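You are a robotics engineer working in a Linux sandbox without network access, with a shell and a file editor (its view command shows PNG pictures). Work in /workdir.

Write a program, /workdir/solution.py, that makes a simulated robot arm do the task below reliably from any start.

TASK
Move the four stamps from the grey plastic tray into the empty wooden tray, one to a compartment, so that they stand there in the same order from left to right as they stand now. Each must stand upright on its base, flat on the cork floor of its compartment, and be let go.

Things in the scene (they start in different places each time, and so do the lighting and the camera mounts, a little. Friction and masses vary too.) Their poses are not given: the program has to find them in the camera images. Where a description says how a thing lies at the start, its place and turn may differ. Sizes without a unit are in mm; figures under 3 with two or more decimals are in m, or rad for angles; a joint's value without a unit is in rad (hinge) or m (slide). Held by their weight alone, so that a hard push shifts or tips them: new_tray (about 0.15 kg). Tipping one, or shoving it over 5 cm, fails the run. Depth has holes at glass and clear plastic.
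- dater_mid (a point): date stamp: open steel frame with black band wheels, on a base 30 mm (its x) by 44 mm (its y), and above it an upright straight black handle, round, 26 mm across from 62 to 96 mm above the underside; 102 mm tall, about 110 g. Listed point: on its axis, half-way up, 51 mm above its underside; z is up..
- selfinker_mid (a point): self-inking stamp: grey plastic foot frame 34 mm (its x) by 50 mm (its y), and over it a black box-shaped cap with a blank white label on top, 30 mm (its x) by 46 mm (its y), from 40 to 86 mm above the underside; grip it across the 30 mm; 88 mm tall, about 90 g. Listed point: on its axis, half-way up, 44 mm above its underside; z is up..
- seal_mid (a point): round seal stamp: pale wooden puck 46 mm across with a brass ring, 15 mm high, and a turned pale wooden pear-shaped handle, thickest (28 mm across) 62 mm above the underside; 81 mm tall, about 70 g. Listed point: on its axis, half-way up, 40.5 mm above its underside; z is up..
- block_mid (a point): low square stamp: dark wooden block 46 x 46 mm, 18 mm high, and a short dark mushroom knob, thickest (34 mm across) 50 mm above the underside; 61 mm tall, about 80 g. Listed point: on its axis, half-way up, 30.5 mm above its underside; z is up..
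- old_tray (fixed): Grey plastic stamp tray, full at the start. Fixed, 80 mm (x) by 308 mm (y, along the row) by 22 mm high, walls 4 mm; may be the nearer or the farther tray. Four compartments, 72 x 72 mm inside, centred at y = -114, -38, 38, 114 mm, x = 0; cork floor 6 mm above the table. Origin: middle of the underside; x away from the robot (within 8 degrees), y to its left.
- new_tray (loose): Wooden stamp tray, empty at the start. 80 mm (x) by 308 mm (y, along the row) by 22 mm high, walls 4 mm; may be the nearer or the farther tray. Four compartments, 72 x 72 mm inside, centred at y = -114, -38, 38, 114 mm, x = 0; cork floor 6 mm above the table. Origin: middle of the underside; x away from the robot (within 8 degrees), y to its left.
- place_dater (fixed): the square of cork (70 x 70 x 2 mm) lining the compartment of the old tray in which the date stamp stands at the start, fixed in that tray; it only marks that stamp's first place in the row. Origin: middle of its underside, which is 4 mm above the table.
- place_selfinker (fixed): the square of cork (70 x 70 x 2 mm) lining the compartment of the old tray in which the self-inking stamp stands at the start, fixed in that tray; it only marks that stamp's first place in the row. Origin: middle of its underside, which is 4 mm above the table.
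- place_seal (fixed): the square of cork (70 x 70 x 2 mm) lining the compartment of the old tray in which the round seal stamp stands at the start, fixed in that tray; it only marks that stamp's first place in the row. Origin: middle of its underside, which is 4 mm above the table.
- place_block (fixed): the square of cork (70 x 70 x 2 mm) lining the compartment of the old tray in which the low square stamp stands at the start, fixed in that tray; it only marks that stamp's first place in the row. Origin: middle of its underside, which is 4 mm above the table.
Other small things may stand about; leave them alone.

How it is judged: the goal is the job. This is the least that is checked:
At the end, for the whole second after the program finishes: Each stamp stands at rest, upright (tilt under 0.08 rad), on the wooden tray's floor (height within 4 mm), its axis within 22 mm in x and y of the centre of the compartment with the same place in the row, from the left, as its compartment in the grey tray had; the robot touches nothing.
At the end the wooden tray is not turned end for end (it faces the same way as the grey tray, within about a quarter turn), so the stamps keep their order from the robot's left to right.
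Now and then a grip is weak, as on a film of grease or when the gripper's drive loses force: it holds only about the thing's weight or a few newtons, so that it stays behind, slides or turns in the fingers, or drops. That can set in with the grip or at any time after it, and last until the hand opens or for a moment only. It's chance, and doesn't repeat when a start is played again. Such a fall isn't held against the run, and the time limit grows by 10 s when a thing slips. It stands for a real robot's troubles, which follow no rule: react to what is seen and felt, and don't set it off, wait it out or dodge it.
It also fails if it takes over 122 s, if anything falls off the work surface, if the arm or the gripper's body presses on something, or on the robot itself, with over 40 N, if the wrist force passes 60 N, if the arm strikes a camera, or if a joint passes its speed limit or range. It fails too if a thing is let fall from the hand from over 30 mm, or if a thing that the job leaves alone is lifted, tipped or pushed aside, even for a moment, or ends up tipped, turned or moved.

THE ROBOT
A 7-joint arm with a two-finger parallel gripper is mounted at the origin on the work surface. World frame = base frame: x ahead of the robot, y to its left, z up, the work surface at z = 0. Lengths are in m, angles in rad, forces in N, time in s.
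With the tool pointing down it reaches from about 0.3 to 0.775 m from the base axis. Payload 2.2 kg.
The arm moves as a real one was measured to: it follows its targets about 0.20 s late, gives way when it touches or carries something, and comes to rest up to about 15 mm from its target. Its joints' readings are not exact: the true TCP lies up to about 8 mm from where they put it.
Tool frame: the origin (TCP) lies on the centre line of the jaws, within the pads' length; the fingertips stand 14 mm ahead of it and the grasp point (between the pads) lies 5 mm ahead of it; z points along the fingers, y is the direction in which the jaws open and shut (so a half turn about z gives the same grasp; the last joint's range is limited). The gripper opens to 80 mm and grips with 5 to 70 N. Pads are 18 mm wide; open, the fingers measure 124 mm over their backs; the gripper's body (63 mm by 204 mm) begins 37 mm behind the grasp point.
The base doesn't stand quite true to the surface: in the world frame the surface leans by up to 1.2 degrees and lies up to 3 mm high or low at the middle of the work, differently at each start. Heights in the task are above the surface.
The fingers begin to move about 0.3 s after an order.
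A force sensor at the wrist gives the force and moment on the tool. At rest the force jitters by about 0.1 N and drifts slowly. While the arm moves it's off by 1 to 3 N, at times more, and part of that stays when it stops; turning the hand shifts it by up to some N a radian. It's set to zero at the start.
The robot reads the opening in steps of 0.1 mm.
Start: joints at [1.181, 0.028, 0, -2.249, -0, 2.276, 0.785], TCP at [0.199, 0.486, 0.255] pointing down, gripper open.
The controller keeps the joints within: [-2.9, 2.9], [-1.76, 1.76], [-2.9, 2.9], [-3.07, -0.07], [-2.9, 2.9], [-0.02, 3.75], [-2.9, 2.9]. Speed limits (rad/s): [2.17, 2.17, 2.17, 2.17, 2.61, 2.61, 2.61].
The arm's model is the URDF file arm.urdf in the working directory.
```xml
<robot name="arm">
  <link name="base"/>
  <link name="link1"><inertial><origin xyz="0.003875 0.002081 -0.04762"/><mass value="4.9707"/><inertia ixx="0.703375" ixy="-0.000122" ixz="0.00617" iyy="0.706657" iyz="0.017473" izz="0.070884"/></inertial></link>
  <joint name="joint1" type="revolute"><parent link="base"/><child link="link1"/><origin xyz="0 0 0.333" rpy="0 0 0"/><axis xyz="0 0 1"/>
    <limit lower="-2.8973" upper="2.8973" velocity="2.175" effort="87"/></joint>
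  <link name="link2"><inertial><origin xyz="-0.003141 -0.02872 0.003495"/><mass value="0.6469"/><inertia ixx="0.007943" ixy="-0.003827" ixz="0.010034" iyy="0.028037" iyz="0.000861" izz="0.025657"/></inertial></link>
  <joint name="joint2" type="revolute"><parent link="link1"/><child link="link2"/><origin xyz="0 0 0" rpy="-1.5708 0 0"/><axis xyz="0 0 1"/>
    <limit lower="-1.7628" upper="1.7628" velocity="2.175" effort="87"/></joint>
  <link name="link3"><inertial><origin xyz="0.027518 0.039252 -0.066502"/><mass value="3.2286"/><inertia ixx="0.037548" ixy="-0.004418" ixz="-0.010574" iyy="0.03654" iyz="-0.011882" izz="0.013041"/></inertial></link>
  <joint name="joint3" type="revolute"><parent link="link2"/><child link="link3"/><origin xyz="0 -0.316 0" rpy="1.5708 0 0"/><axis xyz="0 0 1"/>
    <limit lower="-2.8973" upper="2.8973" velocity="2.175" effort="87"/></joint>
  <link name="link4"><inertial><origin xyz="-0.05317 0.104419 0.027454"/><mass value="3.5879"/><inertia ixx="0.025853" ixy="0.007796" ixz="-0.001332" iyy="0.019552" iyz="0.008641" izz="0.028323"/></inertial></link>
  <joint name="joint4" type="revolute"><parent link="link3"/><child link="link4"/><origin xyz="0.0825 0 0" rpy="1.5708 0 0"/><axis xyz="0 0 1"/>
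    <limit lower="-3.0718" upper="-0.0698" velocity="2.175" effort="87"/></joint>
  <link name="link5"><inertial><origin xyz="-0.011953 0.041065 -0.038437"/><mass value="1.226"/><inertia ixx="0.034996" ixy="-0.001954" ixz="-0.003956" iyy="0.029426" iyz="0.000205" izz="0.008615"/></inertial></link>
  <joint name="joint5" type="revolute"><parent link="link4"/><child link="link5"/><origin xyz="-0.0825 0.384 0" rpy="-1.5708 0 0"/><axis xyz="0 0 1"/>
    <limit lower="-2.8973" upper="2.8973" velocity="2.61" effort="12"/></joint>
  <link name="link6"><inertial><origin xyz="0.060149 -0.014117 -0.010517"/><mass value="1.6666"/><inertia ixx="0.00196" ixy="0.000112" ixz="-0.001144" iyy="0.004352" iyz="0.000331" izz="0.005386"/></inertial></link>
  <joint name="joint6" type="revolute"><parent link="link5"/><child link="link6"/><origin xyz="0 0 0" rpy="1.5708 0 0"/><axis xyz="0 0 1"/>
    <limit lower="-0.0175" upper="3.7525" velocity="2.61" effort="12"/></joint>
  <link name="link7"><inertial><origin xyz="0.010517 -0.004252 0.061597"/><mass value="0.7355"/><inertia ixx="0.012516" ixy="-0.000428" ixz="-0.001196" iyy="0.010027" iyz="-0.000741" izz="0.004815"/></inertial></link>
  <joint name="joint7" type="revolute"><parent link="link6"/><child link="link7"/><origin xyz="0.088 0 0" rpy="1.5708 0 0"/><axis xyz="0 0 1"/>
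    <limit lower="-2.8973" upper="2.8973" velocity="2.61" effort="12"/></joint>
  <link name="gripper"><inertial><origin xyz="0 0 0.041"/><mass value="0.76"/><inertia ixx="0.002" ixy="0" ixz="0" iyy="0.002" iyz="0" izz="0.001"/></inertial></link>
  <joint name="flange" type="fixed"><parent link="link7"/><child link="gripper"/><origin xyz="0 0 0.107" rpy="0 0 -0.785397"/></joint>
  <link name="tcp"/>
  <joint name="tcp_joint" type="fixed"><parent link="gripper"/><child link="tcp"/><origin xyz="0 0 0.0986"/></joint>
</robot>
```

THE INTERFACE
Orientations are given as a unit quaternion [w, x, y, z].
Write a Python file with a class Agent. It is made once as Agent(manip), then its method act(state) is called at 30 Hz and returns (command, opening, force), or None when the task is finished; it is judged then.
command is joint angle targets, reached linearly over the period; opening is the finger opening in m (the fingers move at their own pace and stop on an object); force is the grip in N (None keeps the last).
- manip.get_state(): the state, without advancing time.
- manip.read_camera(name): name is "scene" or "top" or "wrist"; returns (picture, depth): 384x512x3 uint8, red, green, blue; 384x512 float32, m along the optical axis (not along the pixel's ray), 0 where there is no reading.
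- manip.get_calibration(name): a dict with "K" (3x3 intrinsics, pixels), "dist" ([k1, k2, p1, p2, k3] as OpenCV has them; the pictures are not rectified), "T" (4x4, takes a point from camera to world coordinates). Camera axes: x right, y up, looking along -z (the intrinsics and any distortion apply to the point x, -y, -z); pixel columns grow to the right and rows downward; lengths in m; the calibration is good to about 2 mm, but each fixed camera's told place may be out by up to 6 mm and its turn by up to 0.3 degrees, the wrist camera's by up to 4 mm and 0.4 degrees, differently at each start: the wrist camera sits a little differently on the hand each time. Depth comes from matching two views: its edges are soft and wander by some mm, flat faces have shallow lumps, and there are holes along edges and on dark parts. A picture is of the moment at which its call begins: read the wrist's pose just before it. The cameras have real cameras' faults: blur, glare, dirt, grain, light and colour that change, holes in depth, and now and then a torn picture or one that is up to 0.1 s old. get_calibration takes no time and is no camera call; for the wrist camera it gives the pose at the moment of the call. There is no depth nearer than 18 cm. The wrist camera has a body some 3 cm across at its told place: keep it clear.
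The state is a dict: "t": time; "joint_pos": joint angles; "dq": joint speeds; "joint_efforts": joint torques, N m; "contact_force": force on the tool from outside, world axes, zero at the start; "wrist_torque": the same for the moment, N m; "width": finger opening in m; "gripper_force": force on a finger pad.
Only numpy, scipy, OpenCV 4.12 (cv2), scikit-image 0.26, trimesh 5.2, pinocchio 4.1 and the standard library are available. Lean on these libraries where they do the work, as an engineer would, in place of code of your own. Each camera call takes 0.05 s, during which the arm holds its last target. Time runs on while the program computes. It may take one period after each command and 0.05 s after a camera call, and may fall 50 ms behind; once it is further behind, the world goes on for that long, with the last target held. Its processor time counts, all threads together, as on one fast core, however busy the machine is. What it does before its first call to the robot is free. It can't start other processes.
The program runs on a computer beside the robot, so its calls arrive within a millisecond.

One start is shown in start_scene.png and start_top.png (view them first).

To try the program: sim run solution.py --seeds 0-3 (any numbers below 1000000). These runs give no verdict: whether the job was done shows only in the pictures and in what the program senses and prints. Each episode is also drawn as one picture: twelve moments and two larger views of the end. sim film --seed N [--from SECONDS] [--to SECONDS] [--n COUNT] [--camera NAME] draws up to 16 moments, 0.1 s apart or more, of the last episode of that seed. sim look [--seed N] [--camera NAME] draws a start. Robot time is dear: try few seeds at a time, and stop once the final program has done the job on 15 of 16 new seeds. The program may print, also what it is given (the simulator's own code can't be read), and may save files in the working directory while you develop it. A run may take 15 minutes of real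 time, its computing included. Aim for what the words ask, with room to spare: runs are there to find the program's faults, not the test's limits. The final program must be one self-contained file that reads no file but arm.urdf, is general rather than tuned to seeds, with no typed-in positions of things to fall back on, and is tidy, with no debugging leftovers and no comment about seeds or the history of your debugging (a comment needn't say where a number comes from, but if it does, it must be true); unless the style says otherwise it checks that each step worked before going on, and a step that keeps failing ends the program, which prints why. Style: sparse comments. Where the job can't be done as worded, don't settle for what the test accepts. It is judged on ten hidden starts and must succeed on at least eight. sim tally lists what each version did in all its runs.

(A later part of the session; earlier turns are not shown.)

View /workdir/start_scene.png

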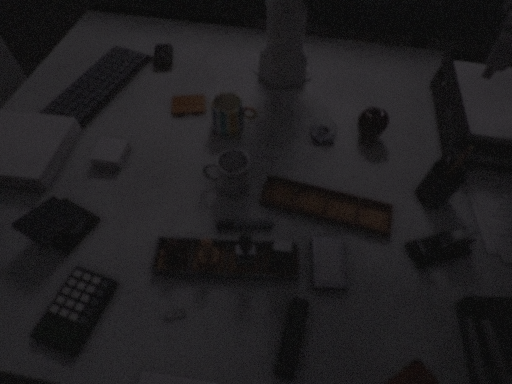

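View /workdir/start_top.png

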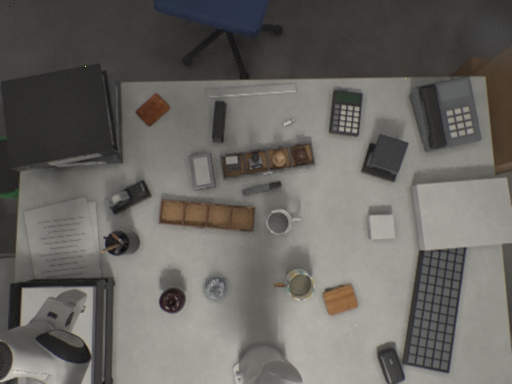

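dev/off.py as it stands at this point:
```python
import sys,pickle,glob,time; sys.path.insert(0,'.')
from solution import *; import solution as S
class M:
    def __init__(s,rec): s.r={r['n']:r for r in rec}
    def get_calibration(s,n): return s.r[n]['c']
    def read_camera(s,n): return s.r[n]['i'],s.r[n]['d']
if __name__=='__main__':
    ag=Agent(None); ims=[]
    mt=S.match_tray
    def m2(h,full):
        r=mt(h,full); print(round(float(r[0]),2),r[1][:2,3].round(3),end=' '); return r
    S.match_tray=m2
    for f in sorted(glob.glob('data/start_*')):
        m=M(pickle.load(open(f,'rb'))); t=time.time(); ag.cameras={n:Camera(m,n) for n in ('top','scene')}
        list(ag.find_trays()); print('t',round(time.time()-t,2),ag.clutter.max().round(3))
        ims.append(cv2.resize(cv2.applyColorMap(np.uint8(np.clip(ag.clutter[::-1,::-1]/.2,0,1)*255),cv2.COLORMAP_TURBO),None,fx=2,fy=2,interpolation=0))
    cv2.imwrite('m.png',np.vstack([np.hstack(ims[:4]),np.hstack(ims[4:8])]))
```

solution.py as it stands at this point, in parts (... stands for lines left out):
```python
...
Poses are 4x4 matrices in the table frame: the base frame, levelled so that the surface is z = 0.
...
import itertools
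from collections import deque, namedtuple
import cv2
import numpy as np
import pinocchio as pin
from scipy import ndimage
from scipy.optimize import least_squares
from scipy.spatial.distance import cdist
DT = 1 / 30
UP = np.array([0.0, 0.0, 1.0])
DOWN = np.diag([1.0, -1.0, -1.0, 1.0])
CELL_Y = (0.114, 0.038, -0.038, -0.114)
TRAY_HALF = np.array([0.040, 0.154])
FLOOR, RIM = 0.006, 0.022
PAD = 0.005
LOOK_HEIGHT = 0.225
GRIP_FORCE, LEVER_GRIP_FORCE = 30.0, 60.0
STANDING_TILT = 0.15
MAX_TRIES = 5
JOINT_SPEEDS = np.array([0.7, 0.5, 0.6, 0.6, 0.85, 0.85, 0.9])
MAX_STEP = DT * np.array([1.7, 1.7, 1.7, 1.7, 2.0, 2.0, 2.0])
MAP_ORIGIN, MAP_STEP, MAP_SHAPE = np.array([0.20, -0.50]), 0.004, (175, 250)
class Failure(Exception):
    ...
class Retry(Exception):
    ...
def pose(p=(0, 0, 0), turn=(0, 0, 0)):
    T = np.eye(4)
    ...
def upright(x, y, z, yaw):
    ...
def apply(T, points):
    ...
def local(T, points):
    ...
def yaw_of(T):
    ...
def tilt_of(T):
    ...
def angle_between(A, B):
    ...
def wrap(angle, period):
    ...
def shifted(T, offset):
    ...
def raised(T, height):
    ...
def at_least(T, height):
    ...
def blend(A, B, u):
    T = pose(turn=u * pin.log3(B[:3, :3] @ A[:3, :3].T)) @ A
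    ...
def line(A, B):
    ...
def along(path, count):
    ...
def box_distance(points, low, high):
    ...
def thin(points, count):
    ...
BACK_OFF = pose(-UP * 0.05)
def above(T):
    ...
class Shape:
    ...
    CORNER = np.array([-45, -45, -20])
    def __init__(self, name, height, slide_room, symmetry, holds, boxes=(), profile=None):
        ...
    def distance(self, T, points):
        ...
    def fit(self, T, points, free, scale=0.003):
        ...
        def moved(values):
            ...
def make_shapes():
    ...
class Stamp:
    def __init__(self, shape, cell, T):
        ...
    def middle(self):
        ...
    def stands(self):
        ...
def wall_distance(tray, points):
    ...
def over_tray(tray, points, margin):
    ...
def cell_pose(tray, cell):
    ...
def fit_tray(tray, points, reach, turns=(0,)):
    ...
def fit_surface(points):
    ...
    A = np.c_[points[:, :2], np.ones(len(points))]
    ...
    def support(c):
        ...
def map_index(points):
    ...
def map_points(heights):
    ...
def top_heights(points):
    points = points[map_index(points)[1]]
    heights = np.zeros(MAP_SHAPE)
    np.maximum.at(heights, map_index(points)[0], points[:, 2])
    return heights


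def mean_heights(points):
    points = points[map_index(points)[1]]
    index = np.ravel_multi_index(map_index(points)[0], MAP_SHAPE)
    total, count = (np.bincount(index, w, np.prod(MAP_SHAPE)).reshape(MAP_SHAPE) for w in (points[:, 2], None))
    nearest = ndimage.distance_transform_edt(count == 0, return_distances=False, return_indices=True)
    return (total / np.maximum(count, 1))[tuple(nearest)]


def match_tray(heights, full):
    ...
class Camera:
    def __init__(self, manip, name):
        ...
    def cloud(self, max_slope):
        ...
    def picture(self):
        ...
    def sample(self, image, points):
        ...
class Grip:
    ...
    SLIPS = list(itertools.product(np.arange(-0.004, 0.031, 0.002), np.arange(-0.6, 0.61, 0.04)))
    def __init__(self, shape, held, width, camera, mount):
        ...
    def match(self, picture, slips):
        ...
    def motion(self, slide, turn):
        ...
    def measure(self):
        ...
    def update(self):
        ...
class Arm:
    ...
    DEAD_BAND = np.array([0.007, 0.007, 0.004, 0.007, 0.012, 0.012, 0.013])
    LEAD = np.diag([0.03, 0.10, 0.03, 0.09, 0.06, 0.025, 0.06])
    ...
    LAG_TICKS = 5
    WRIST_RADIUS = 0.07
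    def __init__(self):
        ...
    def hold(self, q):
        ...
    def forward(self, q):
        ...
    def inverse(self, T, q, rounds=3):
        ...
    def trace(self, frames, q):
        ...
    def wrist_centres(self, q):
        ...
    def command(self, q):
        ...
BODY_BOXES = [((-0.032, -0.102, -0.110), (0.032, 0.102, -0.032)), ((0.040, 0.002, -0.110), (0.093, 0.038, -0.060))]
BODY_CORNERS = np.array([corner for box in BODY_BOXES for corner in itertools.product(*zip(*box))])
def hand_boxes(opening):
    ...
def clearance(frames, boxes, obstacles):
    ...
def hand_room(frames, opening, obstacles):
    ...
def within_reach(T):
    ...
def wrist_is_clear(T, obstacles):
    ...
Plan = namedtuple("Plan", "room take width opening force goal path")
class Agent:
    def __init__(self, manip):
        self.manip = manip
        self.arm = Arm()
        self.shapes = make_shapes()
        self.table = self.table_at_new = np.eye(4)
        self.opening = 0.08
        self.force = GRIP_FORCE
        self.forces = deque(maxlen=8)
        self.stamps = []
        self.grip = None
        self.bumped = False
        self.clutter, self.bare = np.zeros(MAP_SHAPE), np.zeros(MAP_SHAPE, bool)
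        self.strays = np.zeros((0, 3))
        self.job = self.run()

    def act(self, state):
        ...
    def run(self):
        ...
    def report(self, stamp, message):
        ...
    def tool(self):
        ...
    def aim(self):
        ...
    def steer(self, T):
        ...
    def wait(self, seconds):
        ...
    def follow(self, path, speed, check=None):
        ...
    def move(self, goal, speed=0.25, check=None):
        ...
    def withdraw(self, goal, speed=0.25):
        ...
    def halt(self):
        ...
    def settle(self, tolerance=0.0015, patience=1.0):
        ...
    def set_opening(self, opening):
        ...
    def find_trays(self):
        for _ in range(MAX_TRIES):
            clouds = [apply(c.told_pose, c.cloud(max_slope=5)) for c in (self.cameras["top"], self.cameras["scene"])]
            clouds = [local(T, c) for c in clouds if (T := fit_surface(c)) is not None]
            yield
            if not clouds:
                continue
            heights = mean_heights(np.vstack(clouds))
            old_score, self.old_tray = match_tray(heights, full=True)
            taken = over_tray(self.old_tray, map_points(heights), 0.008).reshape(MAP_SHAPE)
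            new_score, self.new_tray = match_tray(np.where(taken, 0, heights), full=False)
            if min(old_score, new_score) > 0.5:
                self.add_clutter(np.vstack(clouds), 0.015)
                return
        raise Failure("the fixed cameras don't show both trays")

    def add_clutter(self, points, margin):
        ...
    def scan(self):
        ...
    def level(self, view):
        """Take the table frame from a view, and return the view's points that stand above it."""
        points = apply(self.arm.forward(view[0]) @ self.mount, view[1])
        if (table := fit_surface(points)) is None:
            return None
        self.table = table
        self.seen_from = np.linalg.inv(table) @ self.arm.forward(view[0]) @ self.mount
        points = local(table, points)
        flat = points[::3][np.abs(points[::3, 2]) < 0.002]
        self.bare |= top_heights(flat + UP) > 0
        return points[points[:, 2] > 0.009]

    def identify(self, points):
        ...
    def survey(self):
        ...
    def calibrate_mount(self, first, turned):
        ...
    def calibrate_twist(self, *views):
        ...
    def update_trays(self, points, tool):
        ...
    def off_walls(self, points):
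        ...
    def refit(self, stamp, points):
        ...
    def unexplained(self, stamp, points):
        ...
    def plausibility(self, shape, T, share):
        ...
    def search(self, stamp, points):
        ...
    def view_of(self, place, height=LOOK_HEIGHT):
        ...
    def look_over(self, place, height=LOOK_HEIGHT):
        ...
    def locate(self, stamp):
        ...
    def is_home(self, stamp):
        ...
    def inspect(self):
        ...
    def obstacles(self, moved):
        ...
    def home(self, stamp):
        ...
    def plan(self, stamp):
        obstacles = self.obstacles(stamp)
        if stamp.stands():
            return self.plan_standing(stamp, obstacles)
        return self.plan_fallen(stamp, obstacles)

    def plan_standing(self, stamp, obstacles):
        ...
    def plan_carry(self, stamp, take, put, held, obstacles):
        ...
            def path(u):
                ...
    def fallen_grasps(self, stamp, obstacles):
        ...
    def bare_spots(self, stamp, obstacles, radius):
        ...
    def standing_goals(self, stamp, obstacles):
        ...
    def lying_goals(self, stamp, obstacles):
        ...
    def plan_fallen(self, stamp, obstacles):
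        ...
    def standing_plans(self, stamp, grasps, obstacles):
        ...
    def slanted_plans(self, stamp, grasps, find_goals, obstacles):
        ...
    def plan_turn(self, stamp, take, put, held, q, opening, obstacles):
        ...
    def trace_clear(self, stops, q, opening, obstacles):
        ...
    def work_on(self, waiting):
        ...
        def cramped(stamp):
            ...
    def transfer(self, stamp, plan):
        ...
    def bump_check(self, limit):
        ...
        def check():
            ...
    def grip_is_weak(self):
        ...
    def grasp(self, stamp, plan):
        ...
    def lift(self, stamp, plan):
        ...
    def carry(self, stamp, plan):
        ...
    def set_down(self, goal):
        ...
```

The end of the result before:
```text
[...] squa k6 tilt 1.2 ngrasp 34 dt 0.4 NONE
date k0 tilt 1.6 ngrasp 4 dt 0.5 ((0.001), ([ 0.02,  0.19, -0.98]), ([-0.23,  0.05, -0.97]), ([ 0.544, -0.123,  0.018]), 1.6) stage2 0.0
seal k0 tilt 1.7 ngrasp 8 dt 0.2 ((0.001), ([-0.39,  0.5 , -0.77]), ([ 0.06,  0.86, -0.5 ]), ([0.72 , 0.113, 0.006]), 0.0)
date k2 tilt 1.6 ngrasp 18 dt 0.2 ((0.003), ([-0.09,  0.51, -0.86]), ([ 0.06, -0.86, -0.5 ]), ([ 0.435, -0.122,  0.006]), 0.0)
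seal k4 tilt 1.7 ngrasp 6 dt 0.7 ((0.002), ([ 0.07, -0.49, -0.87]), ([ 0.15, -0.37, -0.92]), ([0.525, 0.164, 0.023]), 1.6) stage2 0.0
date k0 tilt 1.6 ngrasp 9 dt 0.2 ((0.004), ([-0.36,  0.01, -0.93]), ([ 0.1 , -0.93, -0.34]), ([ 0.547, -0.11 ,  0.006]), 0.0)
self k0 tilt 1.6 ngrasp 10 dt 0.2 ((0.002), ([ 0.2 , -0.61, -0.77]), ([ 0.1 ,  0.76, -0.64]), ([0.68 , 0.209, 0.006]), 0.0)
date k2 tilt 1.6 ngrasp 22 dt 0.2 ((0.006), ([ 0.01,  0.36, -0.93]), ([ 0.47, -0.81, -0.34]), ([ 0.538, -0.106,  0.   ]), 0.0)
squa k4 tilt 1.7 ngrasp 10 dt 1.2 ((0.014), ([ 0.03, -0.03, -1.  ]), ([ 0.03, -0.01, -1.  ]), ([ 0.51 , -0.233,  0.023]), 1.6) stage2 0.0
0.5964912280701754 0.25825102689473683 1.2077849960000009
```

```bash
cd /workdir; python - <<'E'
s=open('solution.py').read()
def rep(a,b):
    global s
    assert s.count(a)==1,a
    s=s.replace(a,b)
rep("                self.add_clutter(np.vstack(clouds), 0.015)\n","""                self.add_clutter(np.vstack(clouds), 0.015)
                self.blind = ndimage.binary_opening(~covered(clouds[0]), np.ones((7, 7)))
""")
rep("""        flat = points[::3][np.abs(points[::3, 2]) < 0.002]
        self.bare |= top_heights(flat + UP) > 0
""","""        self.bare |= covered(points[::3][np.abs(points[::3, 2]) < 0.002])
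""")
rep("def mean_heights","""def covered(points):
    cells = np.zeros(MAP_SHAPE, bool)
    cells[map_index(points[map_index(points)[1]])[0]] = True
    return cells


def mean_heights""")
rep("self.clutter, self.bare = np.zeros(MAP_SHAPE), np.zeros(MAP_SHAPE, bool)","self.clutter = np.zeros(MAP_SHAPE)\n        self.bare, self.blind = np.zeros((2, *MAP_SHAPE), bool)")
rep("        return self.plan_fallen(stamp, obstacles)\n","""        # A slanted hand sweeps low and wide, so holes in the depth, which may be glass, are kept clear too.
        glass = map_points(np.full(MAP_SHAPE, 0.07))[(self.blind & ~self.bare).ravel()][::2]
        glass = glass[~over_tray(self.old_tray, glass, 0.03) & ~over_tray(self.new_tray, glass, 0.03)]
        return self.plan_fallen(stamp, np.vstack([obstacles, glass]))
""")
open('solution.py','w').write(s)
s=open('dev/off.py').read()
rep("list(ag.find_trays())","ag.clutter[:]=0; list(ag.find_trays())")
rep("ag.clutter[::-1,::-1]/.2","np.maximum(ag.clutter,ag.blind*.17)[::-1,::-1]/.2")
open('dev/off.py','w').write(s)
E
python dev/off.py; cat solution.py | sed -n '470,800p'; wc solution.py; awk 'length>120' solution.py
```

View /workdir/m.png

```text
0.86 [0.646 0.058] 0.85 [0.462 0.062] t 0.25 0.526
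0.89 [ 0.578 -0.002] 0.86 [ 0.442 -0.07 ] t 0.19 0.547
0.86 [ 0.658 -0.026] 0.89 [0.478 0.046] t 0.2 0.527
0.89 [ 0.554 -0.026] 0.9 [0.706 0.014] t 0.19 0.515
0.85 [ 0.618 -0.106] 0.87 [0.442 0.066] t 0.18 0.529
0.77 [ 0.466 -0.07 ] 0.85 [ 0.65  -0.078] t 0.29 0.527
0.85 [ 0.542 -0.066] 0.84 [ 0.678 -0.098] t 0.18 0.533
0.89 [0.442 0.066] 0.9 [ 0.674 -0.066] t 0.18 0.524
        points = local(T, obstacles)
        points = points[((points > np.min(boxes, (0, 1)) - least) & (points < np.max(boxes, (0, 1)) + least)).all(1)]
        if len(points):
            least = min(least, *(box_distance(points, low, high).min() for low, high in boxes))
        if least <= 0:
            break
    return least


def hand_room(frames, opening, obstacles):
    """The hand's clearance from the obstacles and, but for the fingers, from the table."""
    above_table = min(apply(T, BODY_CORNERS)[:, 2].min() for T in frames) - 0.004
    return min(above_table, clearance(frames, hand_boxes(opening), obstacles)) if above_table > 0 else above_table


def within_reach(T):
    """A quick test that a slanted hand's wrist is neither too near the base nor too far from it."""
    return 0.3 < np.linalg.norm(apply(T, -0.206 * UP)[:2]) < 0.72 and T[:2, 2] @ T[:2, 3] > -0.25


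def wrist_is_clear(T, obstacles):
    return cdist(apply(T, np.outer((-0.14, -0.206), UP)), obstacles).min() > Arm.WRIST_RADIUS + 0.01


Plan = namedtuple("Plan", "room take width opening force goal path")


# ---------------------------------------------------------------- the job

class Agent:
    def __init__(self, manip):
        self.manip = manip
        self.arm = Arm()
        self.shapes = make_shapes()
        self.table = self.table_at_new = np.eye(4)
        self.opening = 0.08
        self.force = GRIP_FORCE
        self.forces = deque(maxlen=8)
        self.stamps = []
        self.grip = None
        self.bumped = False
        self.clutter = np.zeros(MAP_SHAPE)
        self.bare, self.blind = np.zeros((2, *MAP_SHAPE), bool)
        self.strays = np.zeros((0, 3))
        self.job = self.run()

    def act(self, state):
        self.state = state
        self.forces.append(np.array(state["contact_force"]))
        if self.arm.target is None:
            self.arm.hold(state["joint_pos"])
        try:
            next(self.job)
        except StopIteration:
            return None
        except Failure as failure:
            print(f"Stopped at {state['t']:.1f} s: {failure}")
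            return None
        return self.arm.command(np.array(self.manip.get_state()["joint_pos"])), self.opening, self.force

    def run(self):
        self.cameras = {name: Camera(self.manip, name) for name in ("top", "scene", "wrist")}
        joints = self.manip.get_state()["joint_pos"]
        self.mount = np.linalg.inv(self.arm.forward(joints)) @ self.cameras["wrist"].told_pose
        yield from self.find_trays()
        yield from self.survey()
        for _ in range(3):
            while waiting := [s for s in self.stamps if not s.done]:
                yield from self.work_on(waiting)
            yield from self.inspect()
            if all(s.done for s in self.stamps):
                print(f"All four stamps stand in the wooden tray at {self.state['t']:.1f} s.")
                return
        raise Failure("the last look doesn't confirm the " + ", ".join(s.name for s in self.stamps if not s.done))

    def report(self, stamp, message):
        print(f"{self.state['t']:.1f} s, {stamp.name}: {message}")

    # ---- motion

    def tool(self):
        return np.linalg.inv(self.table) @ self.arm.forward(self.state["joint_pos"])

    def aim(self):
        return np.linalg.inv(self.table) @ self.arm.forward(self.arm.target)

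    def steer(self, T):
        q, _ = self.arm.inverse(self.table @ T, self.arm.target)
        self.arm.target = self.arm.target + np.clip(q - self.arm.target, -MAX_STEP, MAX_STEP)

    def wait(self, seconds):
        for _ in range(round(seconds / DT)):
            yield

    def follow(self, path, speed, check=None):
        """Run smoothly along path(u), u from 0 to 1, at a mean speed of no more than speed."""
        frames = along(path, 13)
        joints = self.arm.trace([self.table @ T for T in frames], self.arm.target)
        if len(joints) < len(frames):
            raise Failure("a move lies beyond the arm's reach")
        length = np.linalg.norm(np.diff([T[:3, 3] for T in frames], axis=0), axis=1).sum()
        turn = 12 * (np.abs(np.diff(joints, axis=0)) / JOINT_SPEEDS).max()
        ticks = int(max(0.3, length / speed, 3.6 * np.sqrt(length), turn) / DT)
        for u in np.arange(1, ticks + 1) / ticks:
            self.steer(path(u - np.sin(2 * np.pi * u) / (2 * np.pi)))
            yield
            if check and check():
                return

    def move(self, goal, speed=0.25, check=None):
        yield from self.follow(line(self.aim(), goal), speed, check)

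    def withdraw(self, goal, speed=0.25):
        """Move toward the goal as far as the arm can reach."""
        frames = along(line(self.aim(), goal), 7)
        reached = len(self.arm.trace([self.table @ T for T in frames], self.arm.target))
        if reached > 2:
            yield from self.move(goal if reached == len(frames) else frames[reached - 2], speed)

    def halt(self):
        self.arm.hold(self.state["joint_pos"])

    def settle(self, tolerance=0.0015, patience=1.0):
        yield from self.wait(0.2)
        for _ in range(round(patience / DT)):
            off = np.linalg.norm(self.tool()[:3, 3] - self.aim()[:3, 3])
            if off < tolerance and np.abs(self.state["dq"]).max() < 0.015:
                return
            yield

    def set_opening(self, opening):
        """Open or close the fingers and wait until they stand still."""
        self.opening = opening
        widths = deque(maxlen=4)
        yield from self.wait(0.4)
        for _ in range(60):
            widths.append(self.state["width"])
            if len(widths) == 4 and np.ptp(widths) < 0.0003:
                return
            yield

    # ---- seeing

    def find_trays(self):
        for _ in range(MAX_TRIES):
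            clouds = [apply(c.told_pose, c.cloud(max_slope=5)) for c in (self.cameras["top"], self.cameras["scene"])]
            clouds = [local(T, c) for c in clouds if (T := fit_surface(c)) is not None]
            yield
            if not clouds:
                continue
            heights = mean_heights(np.vstack(clouds))
            old_score, self.old_tray = match_tray(heights, full=True)
            taken = over_tray(self.old_tray, map_points(heights), 0.008).reshape(MAP_SHAPE)
            new_score, self.new_tray = match_tray(np.where(taken, 0, heights), full=False)
            if min(old_score, new_score) > 0.5:
                self.add_clutter(np.vstack(clouds), 0.015)
                self.blind = ndimage.binary_opening(~covered(clouds[0]), np.ones((7, 7)))
                return
        raise Failure("the fixed cameras don't show both trays")

    def add_clutter(self, points, margin):
        points = points[points[:, 2] > 0.010]
        points = points[~over_tray(self.old_tray, points, margin) & ~over_tray(self.new_tray, points, margin)]
        self.clutter = np.maximum(self.clutter, ndimage.median_filter(top_heights(points), 3))

    def scan(self):
        """A wrist camera view: the joints and the cloud."""
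        for _ in range(MAX_TRIES):
            view = self.manip.get_state()["joint_pos"], self.cameras["wrist"].cloud(max_slope=7)
            yield
            if (points := self.level(view)) is not None:
                return view, points
        raise Failure("the wrist camera doesn't show the work surface")

    def level(self, view):
        """Take the table frame from a view, and return the view's points that stand above it."""
        points = apply(self.arm.forward(view[0]) @ self.mount, view[1])
        if (table := fit_surface(points)) is None:
            return None
        self.table = table
        self.seen_from = np.linalg.inv(table) @ self.arm.forward(view[0]) @ self.mount
        points = local(table, points)
        self.bare |= covered(points[::3][np.abs(points[::3, 2]) < 0.002])
        return points[points[:, 2] > 0.009]

    def identify(self, points):
        """The four stamps in the grey tray, or None."""
        fits = np.empty((4, 4), object)
        for cell in range(4):
            home = cell_pose(self.old_tray, cell)
            inside = points[np.abs(local(home, points)[:, :2]).max(1) < 0.032]
            inside = thin(inside[inside[:, 2] > RIM + 0.001], 300)
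            if len(inside) < 50:
                return None
            top = inside[inside[:, 2] > np.percentile(inside[:, 2], 95) - 0.008].mean(0)
            for k, shape in enumerate(self.shapes):
                fits[cell, k] = shape.fit(upright(*top[:2], FLOOR, yaw_of(home)), inside, (0, 1, 5))
        order = max(itertools.permutations(range(4)), key=lambda o: sum(fits[c, k][1] for c, k in enumerate(o)))
        if min(fits[c, k][1] for c, k in enumerate(order)) < 0.5:
            return None
        return [Stamp(self.shapes[k], c, fits[c, k][0]) for c, k in enumerate(order)]

    def survey(self):
        """Measure both trays and the stamps from above."""
        for attempt in range(MAX_TRIES):
            yield from self.move(self.new_tray @ pose((-0.01 * attempt, 0, 0.31)) @ DOWN, speed=0.3)
            yield from self.settle(0.005)
            over_new, points = yield from self.scan()
            if (tray := fit_tray(self.new_tray, points, 0.02)) is not None:
                self.new_tray = tray
                break
        else:
            raise Failure("the wrist camera doesn't show the wooden tray")
        for attempt in range(MAX_TRIES):
            yield from self.move(self.old_tray @ pose((-0.01 * attempt, 0, 0.275 + 0.005 * attempt)) @ DOWN)
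            yield from self.settle(0.005)
            over_old, points = yield from self.scan()
            if (tray := fit_tray(self.old_tray, points, 0.02)) is not None:
                self.old_tray = tray
                if stamps := self.identify(points):
                    self.stamps = stamps
                    break
        else:
            raise Failure("the four stamps can't be told apart")
        yield from self.move(self.aim() @ upright(0, 0, 0, -np.pi / 2))
        yield from self.settle(0.005)
        turned, _ = yield from self.scan()
        self.calibrate_mount(over_old, turned)
        self.calibrate_twist(over_new, over_old, turned)
        for view in (over_new, over_old):
            points = self.level(view)
            self.update_trays(points, self.arm.forward(view[0]))
            self.add_clutter(points, 0.008)
        for stamp in self.stamps:
            if (T := self.refit(stamp, points)) is not None:
                stamp.pose = T

    def calibrate_mount(self, first, turned):
        """When the hand turns in place, the stamps seem to move by the error in the camera's told place."""
        points = self.level(turned)
        shifts = [T[:2, 3] - s.pose[:2, 3] for s in self.stamps if (T := self.refit(s, points)) is not None]
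        if shifts:
            turn = (self.arm.forward(first[0]) - self.arm.forward(turned[0]))[:2, :2]
            self.mount[:2, 3] += np.clip(np.linalg.solve(turn, np.median(shifts, axis=0)), -0.006, 0.006)

    def calibrate_twist(self, *views):
        """When the hand travels, the trays seem to move sideways by the error in the hand's read turn."""
        seen = [[fit_tray(tray, points, 0.02) for tray in (self.old_tray, self.new_tray)]
                for points in map(self.level, views)]
        twists = []
        for view, trays in zip(views[1:], seen[1:]):
            way = (self.arm.forward(view[0]) - self.arm.forward(views[0][0]))[:2, 3]
            shifts = [(B - A)[:2, 3] for A, B in zip(seen[0], trays) if A is not None and B is not None]
            twists += [(way[1] * shift[0] - way[0] * shift[1]) / (way @ way) for shift in shifts]
        if twists:
            self.arm.twist = upright(0, 0, 0, np.clip(np.median(twists), -0.06, 0.06))

    def update_trays(self, points, tool):
        """Refit the tray under the hand; the arm's small errors make views from afar less true."""
        old, new = (abs(local(T, tool[:3, 3])[0]) for T in (self.old_tray, self.new_tray))
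        if old < new and (tray := fit_tray(self.old_tray, points, 0.01)) is not None:
            self.old_tray = tray
        if new < 0.07:
            tray = fit_tray(self.new_tray, points, 0.015)
            if tray is None:
                tray = fit_tray(self.new_tray, points, 0.035, np.arange(-0.3, 0.31, 0.06))
            if tray is not None:
                change = tray @ np.linalg.inv(self.new_tray)
                for stamp in self.stamps:
                    if stamp.done:
                        stamp.pose = change @ stamp.pose
                self.new_tray, self.table_at_new = tray, self.table

    def off_walls(self, points):
        for tray in (self.old_tray, self.new_tray):
            points = points[(points[:, 2] > RIM + 0.004) | (wall_distance(tray, points) > 0.007)]
        return points

    def refit(self, stamp, points):
        """The stamp's pose if it stands in a tray about where it is thought to, else None."""
        shape = stamp.shape
        guess = upright(*stamp.pose[:2, 3], FLOOR, yaw_of(stamp.pose))
        points = points[np.linalg.norm(points[:, :2] - guess[:2, 3], axis=1) < 0.04]
        points = self.off_walls(points[points[:, 2] > FLOOR + 0.008])
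        if np.sum(points[:, 2] > FLOOR + shape.height - 0.012) < 60:
            return None
        points = thin(points, 400)
        T, _ = shape.fit(guess, points, (0, 1, 5), 0.006)
        T, share = shape.fit(T, points, (0, 1, 5))
        free, _ = shape.fit(T, points, range(6))
        rise = (apply(free, UP * shape.height) - apply(T, UP * shape.height))[2]
        return T if share > 0.65 and tilt_of(free) < STANDING_TILT and abs(rise) < 0.003 else None

    def unexplained(self, stamp, points):
        """Clusters of points that belong to neither the trays, the clutter nor the other stamps."""
        points = points[(points[:, 2] > 0.011) & (points[:, 2] < 0.14) & map_index(points)[1]]
        known = ndimage.maximum_filter(self.clutter, 5)[map_index(points)[0]]
        points = self.off_walls(points[(known == 0) | ((known < 0.05) & (points[:, 2] > known + 0.006))])
        for other in self.stamps:
            if other is not stamp:
                points = points[other.shape.distance(other.pose, points) > 0.009]
        labels, count = ndimage.label(ndimage.binary_dilation(top_heights(points) > 0))
        labels = labels[map_index(points)[0]]
        clusters = sorted((points[labels == k + 1] for k in range(count)), key=len, reverse=True)
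        return [c for c in clusters[:3] if len(c) > 200 and c[:, 2].max() > 0.024]

    def plausibility(self, shape, T, share):
        """A fit's share of points met, less what of the model lies in the table or where the camera saw through."""
        camera = self.cameras["wrist"]
        skin = apply(T, shape.skin[:500])
        ahead = local(self.seen_from, skin)
        through = camera.sample(camera.depth, ahead) > 0.012 - ahead[:, 2]
        return share - 1.5 * through.mean() - 3 * np.mean(skin[:, 2] < -0.003)

    def search(self, stamp, points):
        """The pose of a stamp that may stand, lean or lie anywhere in view, or None."""
        shape = stamp.shape
        clusters = self.unexplained(stamp, points)
        fits = []
        for k, cluster in enumerate(clusters):
            middle = cluster.mean(0)
            length = np.linalg.eigh(np.cov(cluster[:, :2].T))[1][:, 1]
            headings = np.arctan2(length[1], length[0]) + np.arange(4) * np.pi / 2
            leans = [(headings[0], 0)] + [(h, tilt) for h in headings for tilt in (0.7, 1.6)]
            rolls = {0: [0], np.pi: [0, np.pi / 2], np.pi / 2: [0, np.pi / 4]}[shape.symmetry]
            for (heading, tilt), roll in itertools.product(leans, rolls):
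                T = upright(0, 0, 0, heading) @ pose(turn=(0, tilt, 0)) @ upright(0, 0, 0, roll)
                skin = apply(T, shape.skin)
                T = shifted(T, np.r_[middle[:2] - skin[:, :2].mean(0), cluster[:, 2].max() - skin[:, 2].max()])
                T, share = shape.fit(T, thin(cluster, 120), range(6), 0.006)
                fits.append((self.plausibility(shape, T, share), k, T))
 1209  6640 57861 solution.py
            axis = upright(0, 0, 0, np.arctan2(spot[1], spot[0]) + heading) @ pose(turn=(0, 1.63, 0)) @ pose(-UP * shape.height / 2)
```

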